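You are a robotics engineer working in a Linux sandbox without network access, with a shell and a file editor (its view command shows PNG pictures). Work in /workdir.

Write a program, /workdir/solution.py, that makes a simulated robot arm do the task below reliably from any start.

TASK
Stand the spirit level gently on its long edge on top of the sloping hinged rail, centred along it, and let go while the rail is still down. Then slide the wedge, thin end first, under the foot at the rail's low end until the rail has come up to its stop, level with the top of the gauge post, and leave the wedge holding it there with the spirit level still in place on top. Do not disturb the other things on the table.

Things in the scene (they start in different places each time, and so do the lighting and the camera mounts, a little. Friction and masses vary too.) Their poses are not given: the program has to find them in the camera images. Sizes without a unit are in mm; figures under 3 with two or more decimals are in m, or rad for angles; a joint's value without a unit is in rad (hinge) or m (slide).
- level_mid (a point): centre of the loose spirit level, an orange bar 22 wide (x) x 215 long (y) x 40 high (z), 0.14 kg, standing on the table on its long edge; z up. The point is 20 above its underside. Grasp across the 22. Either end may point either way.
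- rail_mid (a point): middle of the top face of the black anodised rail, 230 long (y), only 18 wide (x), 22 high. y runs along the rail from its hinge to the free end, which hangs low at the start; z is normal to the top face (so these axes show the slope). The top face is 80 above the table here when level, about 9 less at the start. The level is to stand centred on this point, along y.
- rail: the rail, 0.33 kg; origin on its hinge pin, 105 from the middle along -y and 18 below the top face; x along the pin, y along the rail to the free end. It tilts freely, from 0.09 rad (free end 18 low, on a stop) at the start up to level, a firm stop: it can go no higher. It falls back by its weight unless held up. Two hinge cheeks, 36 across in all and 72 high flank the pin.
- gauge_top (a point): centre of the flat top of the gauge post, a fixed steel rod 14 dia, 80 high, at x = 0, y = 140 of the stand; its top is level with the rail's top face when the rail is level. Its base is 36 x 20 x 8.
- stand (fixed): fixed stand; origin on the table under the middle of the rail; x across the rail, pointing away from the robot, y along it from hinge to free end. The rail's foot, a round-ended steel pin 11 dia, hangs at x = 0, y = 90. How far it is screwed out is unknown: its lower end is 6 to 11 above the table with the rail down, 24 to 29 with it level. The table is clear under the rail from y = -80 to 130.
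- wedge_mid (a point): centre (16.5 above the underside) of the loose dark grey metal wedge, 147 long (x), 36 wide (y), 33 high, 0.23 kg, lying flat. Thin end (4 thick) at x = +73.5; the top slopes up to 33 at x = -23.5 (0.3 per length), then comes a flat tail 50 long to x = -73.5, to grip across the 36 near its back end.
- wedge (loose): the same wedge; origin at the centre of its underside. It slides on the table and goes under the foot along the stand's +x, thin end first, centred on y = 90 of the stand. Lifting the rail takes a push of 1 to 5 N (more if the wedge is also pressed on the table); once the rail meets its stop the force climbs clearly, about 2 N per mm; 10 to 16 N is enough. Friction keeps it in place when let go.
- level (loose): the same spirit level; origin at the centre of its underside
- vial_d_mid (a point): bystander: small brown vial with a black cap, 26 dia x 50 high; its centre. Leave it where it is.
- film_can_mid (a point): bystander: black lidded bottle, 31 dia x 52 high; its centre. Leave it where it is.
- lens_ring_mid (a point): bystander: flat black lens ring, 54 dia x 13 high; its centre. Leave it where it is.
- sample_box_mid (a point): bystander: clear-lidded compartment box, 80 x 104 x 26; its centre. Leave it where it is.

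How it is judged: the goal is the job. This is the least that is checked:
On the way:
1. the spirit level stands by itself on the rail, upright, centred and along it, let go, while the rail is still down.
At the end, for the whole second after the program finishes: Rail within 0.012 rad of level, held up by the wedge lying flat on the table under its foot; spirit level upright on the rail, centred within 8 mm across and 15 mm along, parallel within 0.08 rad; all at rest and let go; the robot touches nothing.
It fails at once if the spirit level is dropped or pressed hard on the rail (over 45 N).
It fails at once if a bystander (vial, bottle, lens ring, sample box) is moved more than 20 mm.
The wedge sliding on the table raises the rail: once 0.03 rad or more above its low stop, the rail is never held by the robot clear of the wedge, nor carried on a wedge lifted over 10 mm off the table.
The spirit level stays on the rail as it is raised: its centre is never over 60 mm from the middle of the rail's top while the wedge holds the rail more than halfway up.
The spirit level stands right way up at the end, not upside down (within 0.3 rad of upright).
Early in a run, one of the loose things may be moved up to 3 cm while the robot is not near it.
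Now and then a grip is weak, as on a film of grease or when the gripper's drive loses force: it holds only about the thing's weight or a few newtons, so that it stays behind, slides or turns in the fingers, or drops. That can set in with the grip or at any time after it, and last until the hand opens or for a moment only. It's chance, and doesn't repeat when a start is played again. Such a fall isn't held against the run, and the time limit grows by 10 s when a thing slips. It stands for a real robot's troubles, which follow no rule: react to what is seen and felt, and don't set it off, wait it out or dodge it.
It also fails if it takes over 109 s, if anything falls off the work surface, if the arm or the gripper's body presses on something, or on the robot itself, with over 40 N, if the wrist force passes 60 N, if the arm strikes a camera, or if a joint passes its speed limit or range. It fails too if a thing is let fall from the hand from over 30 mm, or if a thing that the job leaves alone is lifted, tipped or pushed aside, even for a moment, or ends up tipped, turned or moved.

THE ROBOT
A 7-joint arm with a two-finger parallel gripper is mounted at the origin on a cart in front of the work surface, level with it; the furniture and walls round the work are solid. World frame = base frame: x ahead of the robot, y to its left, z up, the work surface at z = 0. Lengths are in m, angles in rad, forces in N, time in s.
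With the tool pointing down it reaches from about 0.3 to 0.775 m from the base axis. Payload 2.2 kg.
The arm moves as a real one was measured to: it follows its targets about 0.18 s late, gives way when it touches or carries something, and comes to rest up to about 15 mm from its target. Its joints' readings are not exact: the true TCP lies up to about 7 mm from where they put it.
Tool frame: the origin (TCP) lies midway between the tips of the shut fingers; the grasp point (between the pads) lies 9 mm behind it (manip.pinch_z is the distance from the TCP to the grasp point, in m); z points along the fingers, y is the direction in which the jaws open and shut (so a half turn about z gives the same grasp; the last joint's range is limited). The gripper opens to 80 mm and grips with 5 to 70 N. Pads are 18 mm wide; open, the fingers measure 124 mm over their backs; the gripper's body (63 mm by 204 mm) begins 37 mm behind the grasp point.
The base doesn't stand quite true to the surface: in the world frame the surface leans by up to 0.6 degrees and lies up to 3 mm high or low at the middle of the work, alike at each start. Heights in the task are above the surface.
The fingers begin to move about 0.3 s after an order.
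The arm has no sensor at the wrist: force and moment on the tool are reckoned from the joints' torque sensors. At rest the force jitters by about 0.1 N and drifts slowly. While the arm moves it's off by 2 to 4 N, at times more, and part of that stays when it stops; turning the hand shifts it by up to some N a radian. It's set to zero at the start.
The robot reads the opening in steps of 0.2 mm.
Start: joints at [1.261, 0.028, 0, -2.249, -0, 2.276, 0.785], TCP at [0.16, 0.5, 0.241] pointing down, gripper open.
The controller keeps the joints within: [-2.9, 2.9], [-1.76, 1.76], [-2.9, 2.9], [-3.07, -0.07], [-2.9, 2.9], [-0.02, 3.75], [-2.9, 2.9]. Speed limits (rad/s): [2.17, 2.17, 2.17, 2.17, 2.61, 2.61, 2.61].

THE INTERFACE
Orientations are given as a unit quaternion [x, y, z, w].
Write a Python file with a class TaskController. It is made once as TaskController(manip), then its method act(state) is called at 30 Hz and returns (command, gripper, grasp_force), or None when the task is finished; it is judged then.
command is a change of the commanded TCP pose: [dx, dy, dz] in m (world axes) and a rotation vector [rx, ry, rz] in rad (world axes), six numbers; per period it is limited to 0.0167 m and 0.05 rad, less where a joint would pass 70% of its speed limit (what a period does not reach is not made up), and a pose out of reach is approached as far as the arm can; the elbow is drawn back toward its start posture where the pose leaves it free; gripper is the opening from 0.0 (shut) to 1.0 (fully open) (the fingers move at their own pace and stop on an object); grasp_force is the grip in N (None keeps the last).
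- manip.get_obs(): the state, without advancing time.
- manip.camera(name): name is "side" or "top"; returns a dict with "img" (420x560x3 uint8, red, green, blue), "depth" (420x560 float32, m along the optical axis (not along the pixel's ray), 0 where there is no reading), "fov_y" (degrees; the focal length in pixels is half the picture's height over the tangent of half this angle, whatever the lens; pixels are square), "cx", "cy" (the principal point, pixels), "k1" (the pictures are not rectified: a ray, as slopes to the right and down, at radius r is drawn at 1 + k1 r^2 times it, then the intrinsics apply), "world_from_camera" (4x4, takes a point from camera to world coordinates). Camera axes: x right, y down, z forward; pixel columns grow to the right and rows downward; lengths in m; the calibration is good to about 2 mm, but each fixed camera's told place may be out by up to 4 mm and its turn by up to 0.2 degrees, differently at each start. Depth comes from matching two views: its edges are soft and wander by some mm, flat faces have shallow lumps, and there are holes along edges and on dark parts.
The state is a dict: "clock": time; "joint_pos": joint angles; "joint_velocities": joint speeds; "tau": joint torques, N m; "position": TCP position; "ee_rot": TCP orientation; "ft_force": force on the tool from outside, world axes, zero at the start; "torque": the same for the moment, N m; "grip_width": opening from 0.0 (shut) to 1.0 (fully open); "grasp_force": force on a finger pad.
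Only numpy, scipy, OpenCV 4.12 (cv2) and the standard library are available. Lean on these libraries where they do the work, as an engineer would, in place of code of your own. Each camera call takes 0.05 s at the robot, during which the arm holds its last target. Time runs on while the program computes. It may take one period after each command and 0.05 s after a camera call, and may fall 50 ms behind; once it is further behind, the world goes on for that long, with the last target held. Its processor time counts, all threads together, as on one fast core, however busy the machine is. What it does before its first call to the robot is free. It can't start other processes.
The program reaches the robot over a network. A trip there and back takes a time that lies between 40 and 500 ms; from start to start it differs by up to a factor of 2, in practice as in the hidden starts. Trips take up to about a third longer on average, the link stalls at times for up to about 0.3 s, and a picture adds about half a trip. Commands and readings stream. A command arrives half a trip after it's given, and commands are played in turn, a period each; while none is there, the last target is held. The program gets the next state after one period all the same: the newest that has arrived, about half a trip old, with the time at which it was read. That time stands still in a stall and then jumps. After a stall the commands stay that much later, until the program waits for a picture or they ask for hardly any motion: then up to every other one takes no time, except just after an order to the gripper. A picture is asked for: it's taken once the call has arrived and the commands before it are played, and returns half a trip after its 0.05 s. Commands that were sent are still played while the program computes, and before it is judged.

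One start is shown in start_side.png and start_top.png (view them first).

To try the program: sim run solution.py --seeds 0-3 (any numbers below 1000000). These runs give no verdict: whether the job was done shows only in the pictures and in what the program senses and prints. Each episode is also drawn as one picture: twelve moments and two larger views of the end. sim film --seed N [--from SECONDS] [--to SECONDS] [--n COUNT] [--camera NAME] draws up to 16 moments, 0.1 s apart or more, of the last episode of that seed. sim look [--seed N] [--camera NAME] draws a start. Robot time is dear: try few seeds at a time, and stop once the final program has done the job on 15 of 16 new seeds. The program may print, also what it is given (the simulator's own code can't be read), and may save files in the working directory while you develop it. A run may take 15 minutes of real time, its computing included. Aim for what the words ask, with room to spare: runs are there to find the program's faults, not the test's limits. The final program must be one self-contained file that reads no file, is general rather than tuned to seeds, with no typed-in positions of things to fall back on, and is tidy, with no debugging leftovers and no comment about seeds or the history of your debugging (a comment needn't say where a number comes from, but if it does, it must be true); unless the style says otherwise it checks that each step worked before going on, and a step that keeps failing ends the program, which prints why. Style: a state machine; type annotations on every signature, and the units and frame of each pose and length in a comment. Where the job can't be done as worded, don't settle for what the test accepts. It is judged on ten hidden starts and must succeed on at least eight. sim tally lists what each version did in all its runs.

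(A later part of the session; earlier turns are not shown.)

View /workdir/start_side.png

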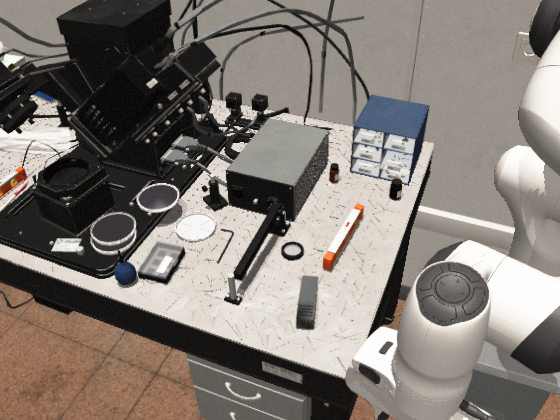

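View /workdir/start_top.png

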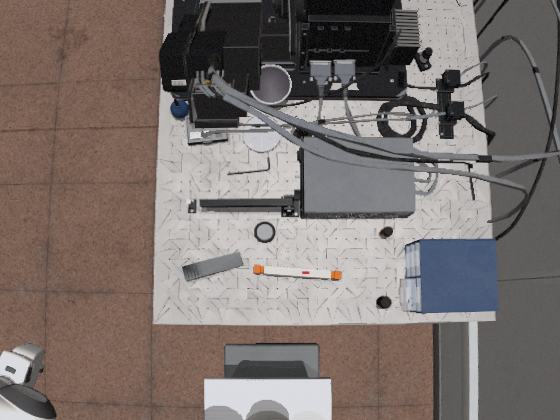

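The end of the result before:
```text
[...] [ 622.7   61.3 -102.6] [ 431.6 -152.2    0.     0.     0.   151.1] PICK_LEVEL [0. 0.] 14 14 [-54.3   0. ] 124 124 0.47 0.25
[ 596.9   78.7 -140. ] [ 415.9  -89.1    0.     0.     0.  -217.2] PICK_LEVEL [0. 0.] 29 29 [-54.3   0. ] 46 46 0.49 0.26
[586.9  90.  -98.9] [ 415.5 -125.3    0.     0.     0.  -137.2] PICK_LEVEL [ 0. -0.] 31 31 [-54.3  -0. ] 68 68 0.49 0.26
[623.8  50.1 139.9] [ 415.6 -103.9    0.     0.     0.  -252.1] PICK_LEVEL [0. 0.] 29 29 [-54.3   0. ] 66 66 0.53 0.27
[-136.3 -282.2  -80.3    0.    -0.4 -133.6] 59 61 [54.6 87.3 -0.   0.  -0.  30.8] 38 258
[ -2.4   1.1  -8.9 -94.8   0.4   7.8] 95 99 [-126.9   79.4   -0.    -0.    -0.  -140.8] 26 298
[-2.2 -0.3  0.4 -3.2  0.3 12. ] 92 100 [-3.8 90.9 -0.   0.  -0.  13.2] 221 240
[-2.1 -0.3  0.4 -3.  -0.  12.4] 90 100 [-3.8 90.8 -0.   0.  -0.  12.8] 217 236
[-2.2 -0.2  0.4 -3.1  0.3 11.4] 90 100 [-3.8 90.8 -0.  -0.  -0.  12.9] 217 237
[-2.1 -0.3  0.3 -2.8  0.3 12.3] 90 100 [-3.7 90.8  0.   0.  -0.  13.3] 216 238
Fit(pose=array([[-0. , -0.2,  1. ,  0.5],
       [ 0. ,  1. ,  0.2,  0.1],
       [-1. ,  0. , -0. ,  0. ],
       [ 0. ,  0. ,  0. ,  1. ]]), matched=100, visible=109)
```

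```bash
cd /workdir; python3 dev/mk.py; time sim run dev/run.py --seeds 0-3
```

```text
seed 0: ran (56.53 s, 1.49 s of it while the program computed)
  peaks (forces smoothed over 0.04 s; joint_speed as a share of its limit): {'wrist_N': 16.33, 'joint_speed': 0.56}
  printed:
    [0.0 survey] [2.0 inspect] [2.9 pick_level] grasp [ 0.   0.  16.2] room 14 The level has been moved
    grasp [-7.   0.  16.2] room 14 [11.2 carry_level] [15.8 set_level] 
       seen 16.5 [-16.9  -0.2  29.6  -3.1  -9.9 -27.8] inhand chg [-4.7  0.6  1.3 -0.   0.  -5.2] (63, 69)
    
       seen 20.9 [-1.1 -2.   1.4 -9.3  8.5  1.9] inhand chg [ 0.  -0.3 -0.9 -0.  -0.  -2.6] (64, 69)
    [22.2 withdraw] [25.2 inspect] Level on the rail: -0.7 mm across, -0.5 mm along, turned 0.002 rad, tilted -0.095 rad
    [26.1 pick_wedge] grasp [-54.3   0.   13. ] room 25 [31.1 carry_wedge] 
       seen 34.5 [-12.9  -4.8  14.6   8.   21.  -75.2] inhand chg [  3.1  -1.1   1.1   0.   -0.  -46.7] (124, 179)
    
       seen 40.3 [  1.3   0.6   0.3   7.8 -17.1  11.7] inhand chg [-0.3 -1.5 -0.8  0.  -0.   6.1] (170, 193)
    [40.3 push_wedge] [50.0 withdraw] [54.0 inspect] Level on the rail: -0.6 mm across, -2.1 mm along, turned 0.005 rad, tilted -0.003 rad
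    Done after 54.8 s
    LOG /workdir/data/run_473374453.pkl trip 0.17 w [ 4.6 -0.6 -3.2] wedge [-3.7 89.  -0.   0.   0.  15. ]
seed 1: ran (99.09 s, 2.1 s of it while the program computed)
  peaks (forces smoothed over 0.04 s; joint_speed as a share of its limit): {'wrist_N': 21.64, 'joint_speed': 0.7}
  printed:
    [0.0 survey] [2.3 inspect] [3.6 pick_level] grasp [ 0.  -0.  16.2] room 18 The level has been moved
    grasp [ 0.   0.  16.2] room 26 [12.6 carry_level] [17.1 set_level] 
       seen 18.1 [-17.1  -0.7  28.3  -6.4  -9.5  -9.4] inhand chg [-4.8  0.  -0.3  0.  -0.  -0.7] (57, 63)
    
       seen 23.3 [ -2.   -0.6   0.4  -5.6  11.9 -11.7] inhand chg [-0.2 -0.4 -0.5 -0.  -0.  -2.5] (55, 62)
    [24.8 withdraw] [27.9 inspect] Level on the rail: -2.4 mm across, 0.3 mm along, turned -0.018 rad, tilted -0.098 rad
    [29.2 pick_wedge] grasp [-11.3  -6.   13. ] room 14 [34.7 carry_wedge] 
       seen 39.6 [ -5.2   2.4  21.6  14.4  -1.4 -15.5] inhand chg [ 3.3  0.9  0.8  0.   0.  -6.5] (143, 158)
    
       seen 46.0 [  2.6  -0.1  -0.7  -3.1  -4.4 -28.8] inhand chg [  2.2   0.3  -0.8  -0.   -0.  -14.7] (136, 163)
    [46.0 push_wedge] PUSH_WEDGE: the rail's stop was not felt
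    [50.7 recover] [52.4 withdraw] [56.8 inspect] Level on the rail: -2.2 mm across, -1.0 mm along, turned -0.019 rad, tilted -0.030 rad
    [58.1 pick_wedge] grasp [-54.3  -0.   13. ] room 46 [66.5 push_wedge] [73.2 withdraw] [77.1 inspect] Level on the rail: -2.1 mm across, -1.5 mm along, turned -0.018 rad, tilted -0.015 rad
    [78.5 pick_wedge] grasp [-54.3   0.   13. ] room 37 [87.6 push_wedge] [92.2 withdraw] [96.3 inspect] Level on the rail: -2.1 mm across, -1.5 mm along, turned -0.018 rad, tilted -0.013 rad
    Done after 97.3 s
    LOG /workdir/data/run_500096894.pkl trip 0.28 w [ 5.   0.6 -2.7] wedge [ 4.9 92.2  0.  -0.  -0.  -9.6]
seed 2: ran (56.77 s, 1.54 s of it while the program computed)
  peaks (forces smoothed over 0.04 s; joint_speed as a share of its limit): {'wrist_N': 17.08, 'joint_speed': 0.57}
  printed:
    [0.0 survey] [2.1 inspect] [3.1 pick_level] grasp [ 0.  -0.  16.2] room 22 [10.4 carry_level] [14.9 set_level] 
       seen 15.6 [-14.   -1.5  28.8  -0.8  -8.8 -36.6] inhand chg [ -1.5  -1.1   0.7  -0.   -0.  -12.9] (67, 70)
    
       seen 19.8 [ -1.7  -1.8   3.  -13.9  10.5   5.6] inhand chg [-0.3  0.4  0.5 -0.   0.   0.4] (59, 66)
    [21.1 withdraw] [24.0 inspect] Level on the rail: -1.5 mm across, 0.4 mm along, turned 0.000 rad, tilted -0.089 rad
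    [25.0 pick_wedge] grasp [-54.3   0.   13. ] room 62 [30.0 carry_wedge] 
       seen 33.6 [ -6.3  -0.7  11.1   9.6  21.6 -58.4] inhand chg [  7.    0.8  -0.3  -0.    0.  -33.7] (160, 180)
    
       seen 39.2 [  1.9   1.1   0.8   6.9 -13.7   5. ] inhand chg [-0.2 -0.3  0.6 -0.  -0.   2.9] (183, 200)
    [39.2 push_wedge] [50.0 withdraw] [54.1 inspect] Level on the rail: -1.2 mm across, -1.5 mm along, turned -0.001 rad, tilted -0.002 rad
    Done after 55.0 s
    LOG /workdir/data/run_476750784.pkl trip 0.19 w [ 1.8 -0.2 -3.5] wedge [-0.3 90.4  0.  -0.   0.  19.2]
seed 3: ran (63.49 s, 1.47 s of it while the program computed)
  peaks (forces smoothed over 0.04 s; joint_speed as a share of its limit): {'wrist_N': 17.24, 'joint_speed': 0.57}
  printed:
    [0.0 survey] [2.2 inspect] [3.5 pick_level] grasp [ 0.   0.  16.2] room 27 The level has been moved
    grasp [ 0.   0.  16.2] room 48 [12.5 carry_level] [16.8 set_level] 
       seen 17.8 [-16.9   1.1  28.8  -0.7  -9.  -24.3] inhand chg [-4.6  0.6  0.   0.  -0.  -3.4] (69, 71)
    
       seen 23.1 [ -1.5  -2.4   1.6 -10.8   8.5   0.8] inhand chg [-0.4 -0.5 -0.3  0.  -0.  -3.3] (59, 66)
    [24.6 withdraw] [27.6 inspect] Level on the rail: -1.3 mm across, -0.9 mm along, turned 0.005 rad, tilted -0.091 rad
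    [28.9 pick_wedge] grasp [-54.3 -12.   13. ] room 12 [34.5 carry_wedge] 
       seen 39.6 [-3.5  3.6 18.4 20.2  4.1 72.1] inhand chg [ 4.   1.1 -1.1  0.  -0.  79.1] (149, 201)
    
       seen 45.5 [ -0.    1.4   0.6  -0.8 -10.3 -10.9] inhand chg [-0.8  1.7  2.1 -0.   0.   2.6] (204, 204)
    [45.5 push_wedge] [56.6 withdraw] [60.7 inspect] Level on the rail: -1.6 mm across, -2.6 mm along, turned 0.003 rad, tilted -0.003 rad
    Done after 61.7 s
    LOG /workdir/data/run_481237295.pkl trip 0.29 w [ 5.   0.2 -0.1] wedge [  4.6  89.5  -0.   -0.    0.  -10.7]
seed 0 drawn, picture: /workdir/pics/film_21_0.png
seed 1 drawn, picture: /workdir/pics/film_21_1.png
seed 2 drawn, picture: /workdir/pics/film_21_2.png
seed 3 drawn, picture: /workdir/pics/film_21_3.png
4 run

real	1m25.975s
user	0m0.021s
sys	0m0.008s
```

```bash
cd /workdir; python3 dev/lg.py 500096894 "sheet(L,[12,14,16,18,20,22],60,4);curves(L,29,97)"; cp pics/s.png pics/s1.png; cp pics/c.png pics/c1.png;  python3 dev/lg.py 481237295 "curves(L,12,61)"
```

View /workdir/pics/s1.png

View /workdir/pics/c1.png

View /workdir/pics/c.png

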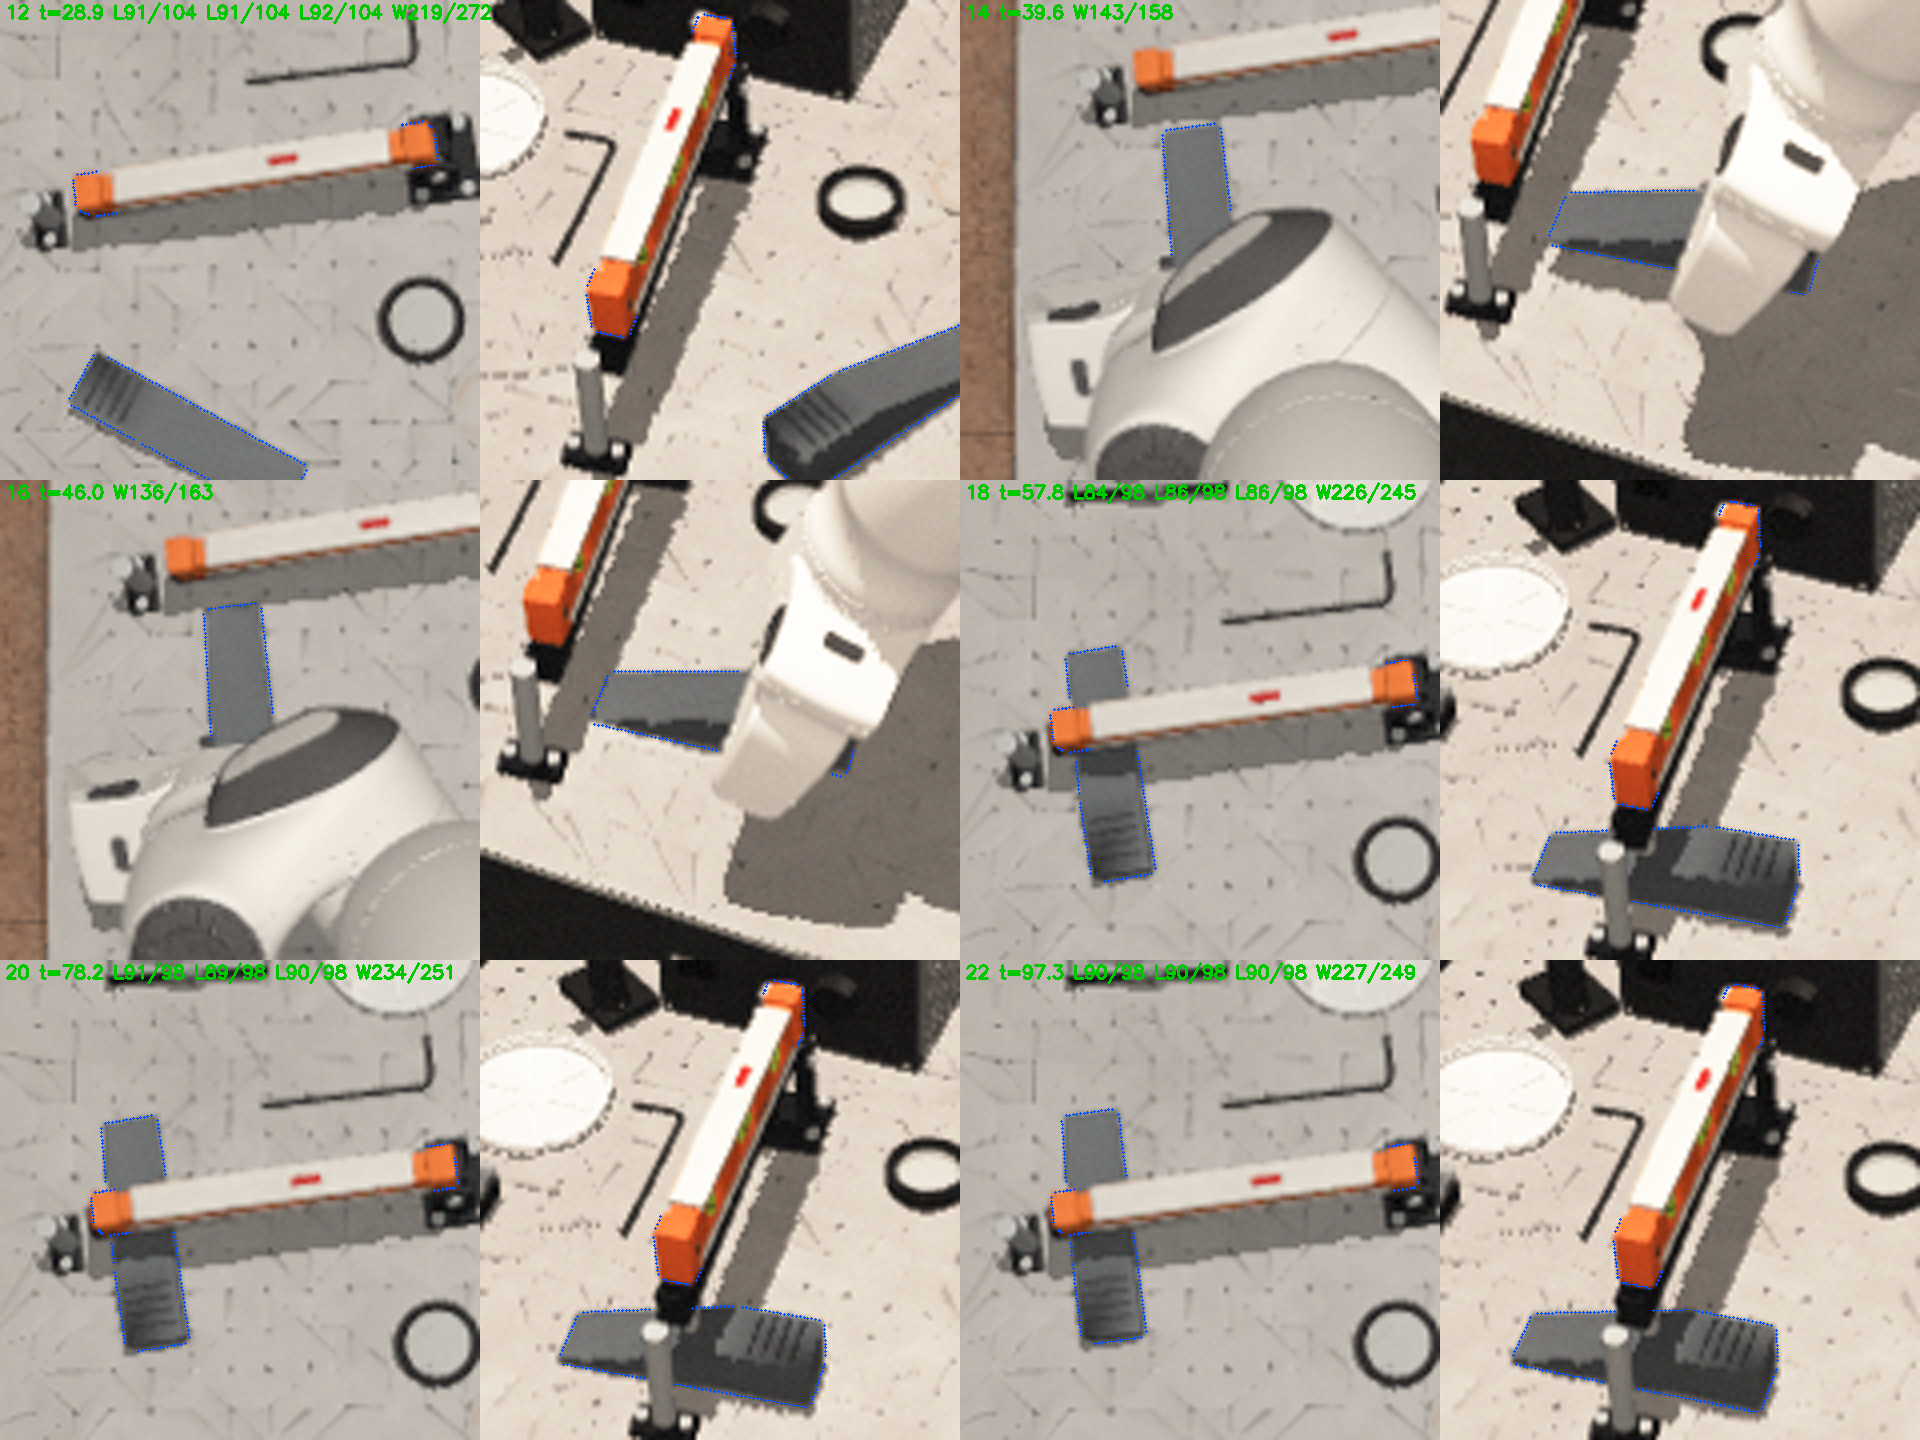

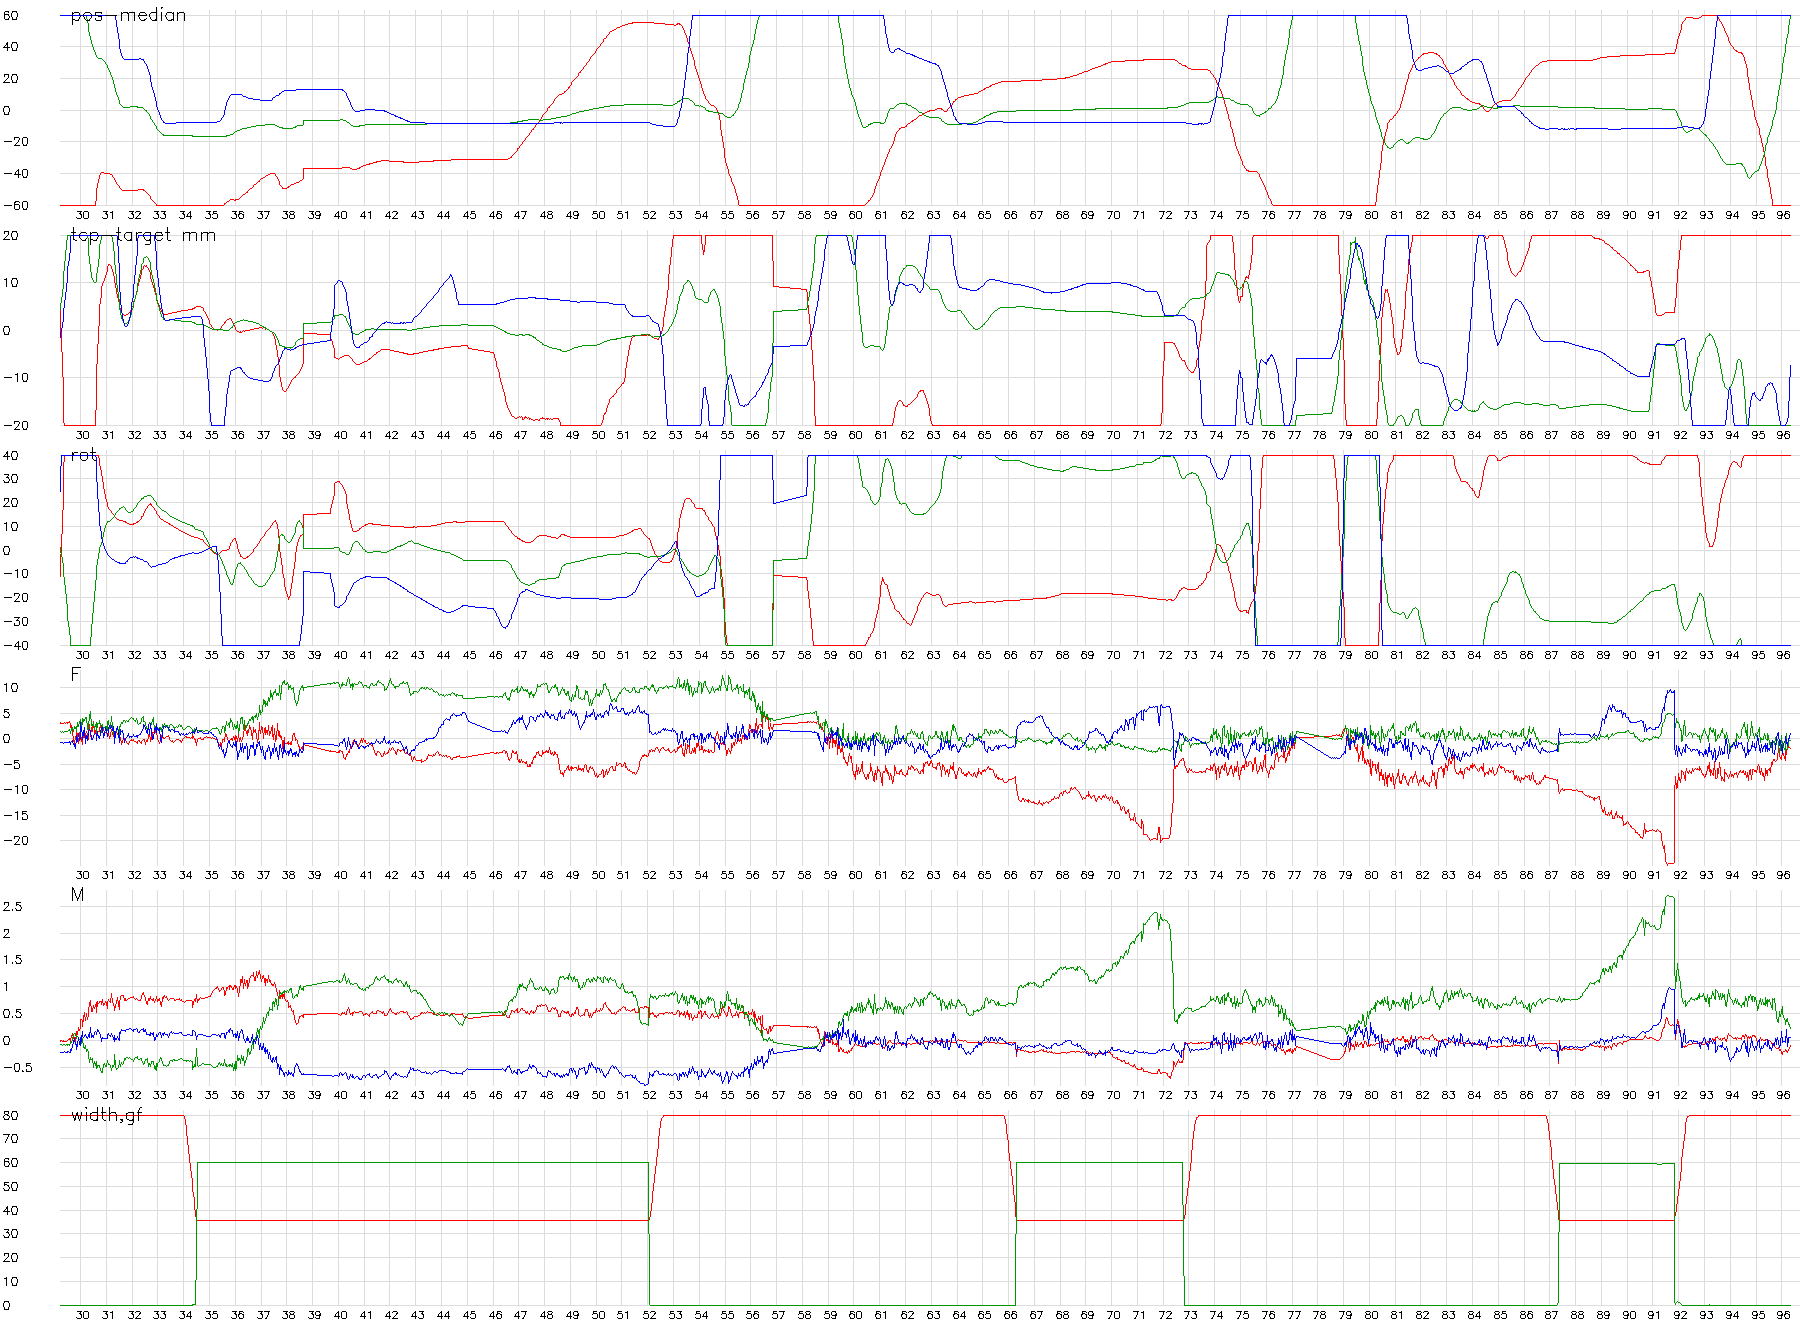

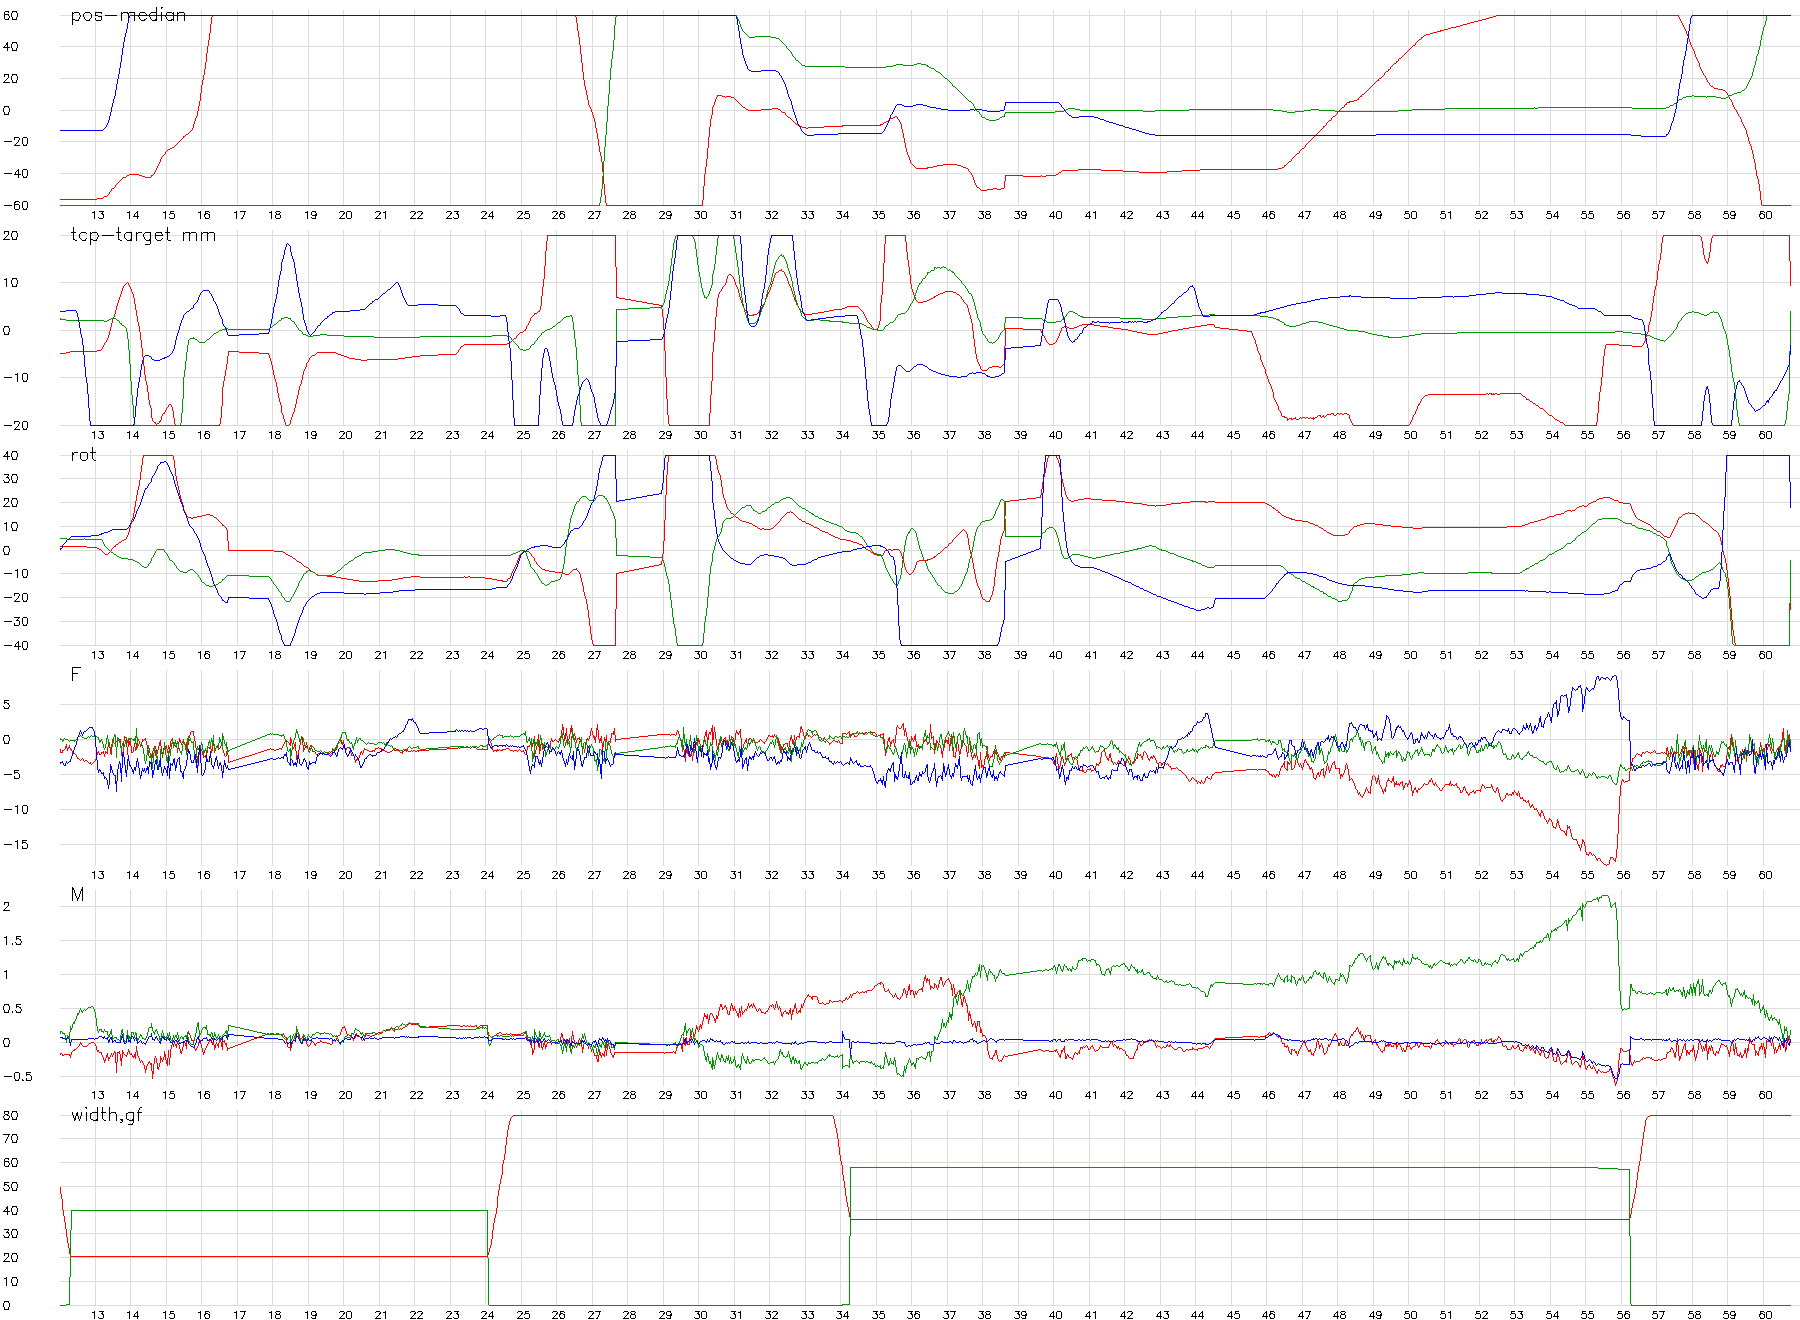

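```bash
cd /workdir; for n in 500096894 473374453 481237295; do python3 dev/lg.py $n "
np.set_printoptions(precision=2)
S=L['st'];t=np.array([s[0]['clock'] for s in S]);V=np.array([s[0]['joint_velocities'] for s in S])/np.array([2.17]*4+[2.61]*3);Q=np.array([s[0]['joint_pos'] for s in S])
ev=L['ev']+[(t[-1]+1,'')]
for (a,n),(b,_) in zip(ev,ev[1:]):
    k=(t>=a)&(t<b)
    if k.sum()>5: print('%5.1f %12s'%(a,n),abs(V[k]).max(0),Q[k][-1])
"; echo; done
```

```text
  0.0       survey [0.15 0.23 0.17 0.38 0.06 0.11 0.38] [ 1.19 -0.07 -0.08 -2.45 -0.02  2.34  0.55]
  3.6   pick_level [0.22 0.24 0.26 0.17 0.25 0.15 0.42] [-0.26  0.4  -0.06 -2.54  0.13  2.94 -1.42]
 12.6  carry_level [0.16 0.19 0.09 0.28 0.09 0.13 0.31] [ 0.11  0.43  0.06 -2.07 -0.19  2.49 -0.6 ]
 17.1    set_level [0.02 0.08 0.02 0.07 0.01 0.01 0.01] [ 0.2   0.53 -0.03 -1.98 -0.13  2.48 -0.64]
 24.8     withdraw [0.22 0.27 0.19 0.33 0.15 0.1  0.26] [ 0.41 -0.13  0.12 -2.64 -0.04  2.47 -0.3 ]
 29.2   pick_wedge [0.14 0.43 0.14 0.48 0.24 0.24 0.22] [ 0.53  0.55 -0.12 -2.17 -0.3   2.34  0.39]
 34.7  carry_wedge [0.36 0.05 0.33 0.1  0.55 0.23 0.17] [-0.29  0.6   0.47 -2.27 -2.1   2.87 -0.37]
 46.0   push_wedge [0.04 0.02 0.04 0.03 0.05 0.02 0.04] [-0.1   0.69  0.27 -2.05 -1.76  2.98 -0.71]
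 50.7      recover [0.04 0.   0.04 0.01 0.02 0.02 0.01] [-0.    0.69  0.17 -2.03 -1.72  3.03 -0.72]
 52.4     withdraw [0.14 0.23 0.09 0.2  0.31 0.19 0.33] [ 0.48 -0.22  0.27 -2.73 -0.03  2.52 -0.29]
 58.1   pick_wedge [0.53 0.35 0.59 0.24 0.62 0.26 0.7 ] [ 0.55  0.64 -0.23 -2.38 -0.12  3.43  1.14]
 66.5   push_wedge [0.02 0.   0.01 0.03 0.03 0.04 0.02] [ 0.51  0.65 -0.17 -2.35  0.03  3.42  1.01]
 73.2     withdraw [0.7  0.26 0.65 0.13 0.53 0.29 0.65] [ 2.83  0.29 -2.13 -2.75  0.58  2.71 -0.01]
 78.5   pick_wedge [0.69 0.21 0.59 0.22 0.37 0.28 0.36] [ 0.99  0.78 -0.5  -2.07  1.89  3.02 -0.54]
 87.6   push_wedge [0.09 0.04 0.03 0.09 0.03 0.01 0.02] [ 0.83  0.77 -0.38 -2.02  1.79  3.08 -0.51]
 92.2     withdraw [0.69 0.22 0.62 0.22 0.37 0.26 0.45] [ 2.64  0.32 -1.97 -2.74  0.71  2.74 -0.03]

  0.0       survey [0.17 0.24 0.19 0.39 0.09 0.12 0.39] [ 1.15 -0.13 -0.13 -2.54 -0.04  2.38  0.43]
  2.9   pick_level [0.25 0.28 0.25 0.21 0.3  0.14 0.36] [-0.31  0.43 -0.07 -2.45  0.14  2.89 -1.04]
 11.2  carry_level [0.16 0.18 0.08 0.27 0.08 0.12 0.23] [ 0.07  0.44  0.06 -2.03 -0.17  2.45 -0.36]
 15.8    set_level [0.02 0.08 0.01 0.07 0.01 0.01 0.03] [ 0.14  0.54 -0.02 -1.94 -0.12  2.45 -0.43]
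 22.2     withdraw [0.23 0.26 0.17 0.32 0.14 0.1  0.15] [ 0.47 -0.18  0.17 -2.68  0.01  2.46 -0.14]
 26.1   pick_wedge [0.11 0.46 0.1  0.42 0.51 0.17 0.08] [ 0.76  0.51 -0.2  -2.3  -0.71  2.58  0.12]
 31.1  carry_wedge [0.22 0.05 0.18 0.08 0.56 0.26 0.17] [-0.    0.53  0.26 -2.29 -2.03  2.85 -0.08]
 40.3   push_wedge [0.02 0.02 0.02 0.03 0.08 0.02 0.07] [ 0.14  0.65  0.03 -2.05 -1.73  3.01 -0.41]
 50.0     withdraw [0.14 0.22 0.09 0.19 0.36 0.18 0.29] [ 0.52 -0.2   0.21 -2.71 -0.08  2.52 -0.26]

  0.0       survey [0.15 0.23 0.17 0.39 0.06 0.11 0.38] [ 1.2  -0.06 -0.08 -2.43 -0.01  2.33  0.57]
  3.5   pick_level [0.23 0.24 0.25 0.17 0.24 0.16 0.38] [-0.24  0.35 -0.06 -2.62  0.13  2.98 -1.29]
 12.5  carry_level [0.15 0.19 0.12 0.27 0.1  0.14 0.32] [ 0.05  0.36  0.07 -2.16 -0.19  2.51 -0.52]
 16.8    set_level [0.02 0.08 0.02 0.07 0.01 0.01 0.03] [ 0.15  0.46 -0.04 -2.07 -0.15  2.52 -0.58]
 24.6     withdraw [0.24 0.27 0.19 0.32 0.15 0.1  0.23] [ 0.4  -0.17  0.14 -2.68 -0.04  2.47 -0.27]
 28.9   pick_wedge [0.13 0.46 0.14 0.52 0.26 0.26 0.22] [ 0.58  0.56 -0.12 -2.14 -0.31  2.33  0.36]
 34.5  carry_wedge [0.32 0.06 0.29 0.12 0.57 0.22 0.14] [-0.17  0.47  0.39 -2.44 -2.16  2.81 -0.02]
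 45.5   push_wedge [0.02 0.02 0.02 0.03 0.03 0.02 0.03] [-0.01  0.6   0.17 -2.17 -1.83  2.95 -0.4 ]
 56.6     withdraw [0.16 0.23 0.08 0.18 0.35 0.19 0.31] [ 0.47 -0.22  0.28 -2.73 -0.05  2.51 -0.29]
```

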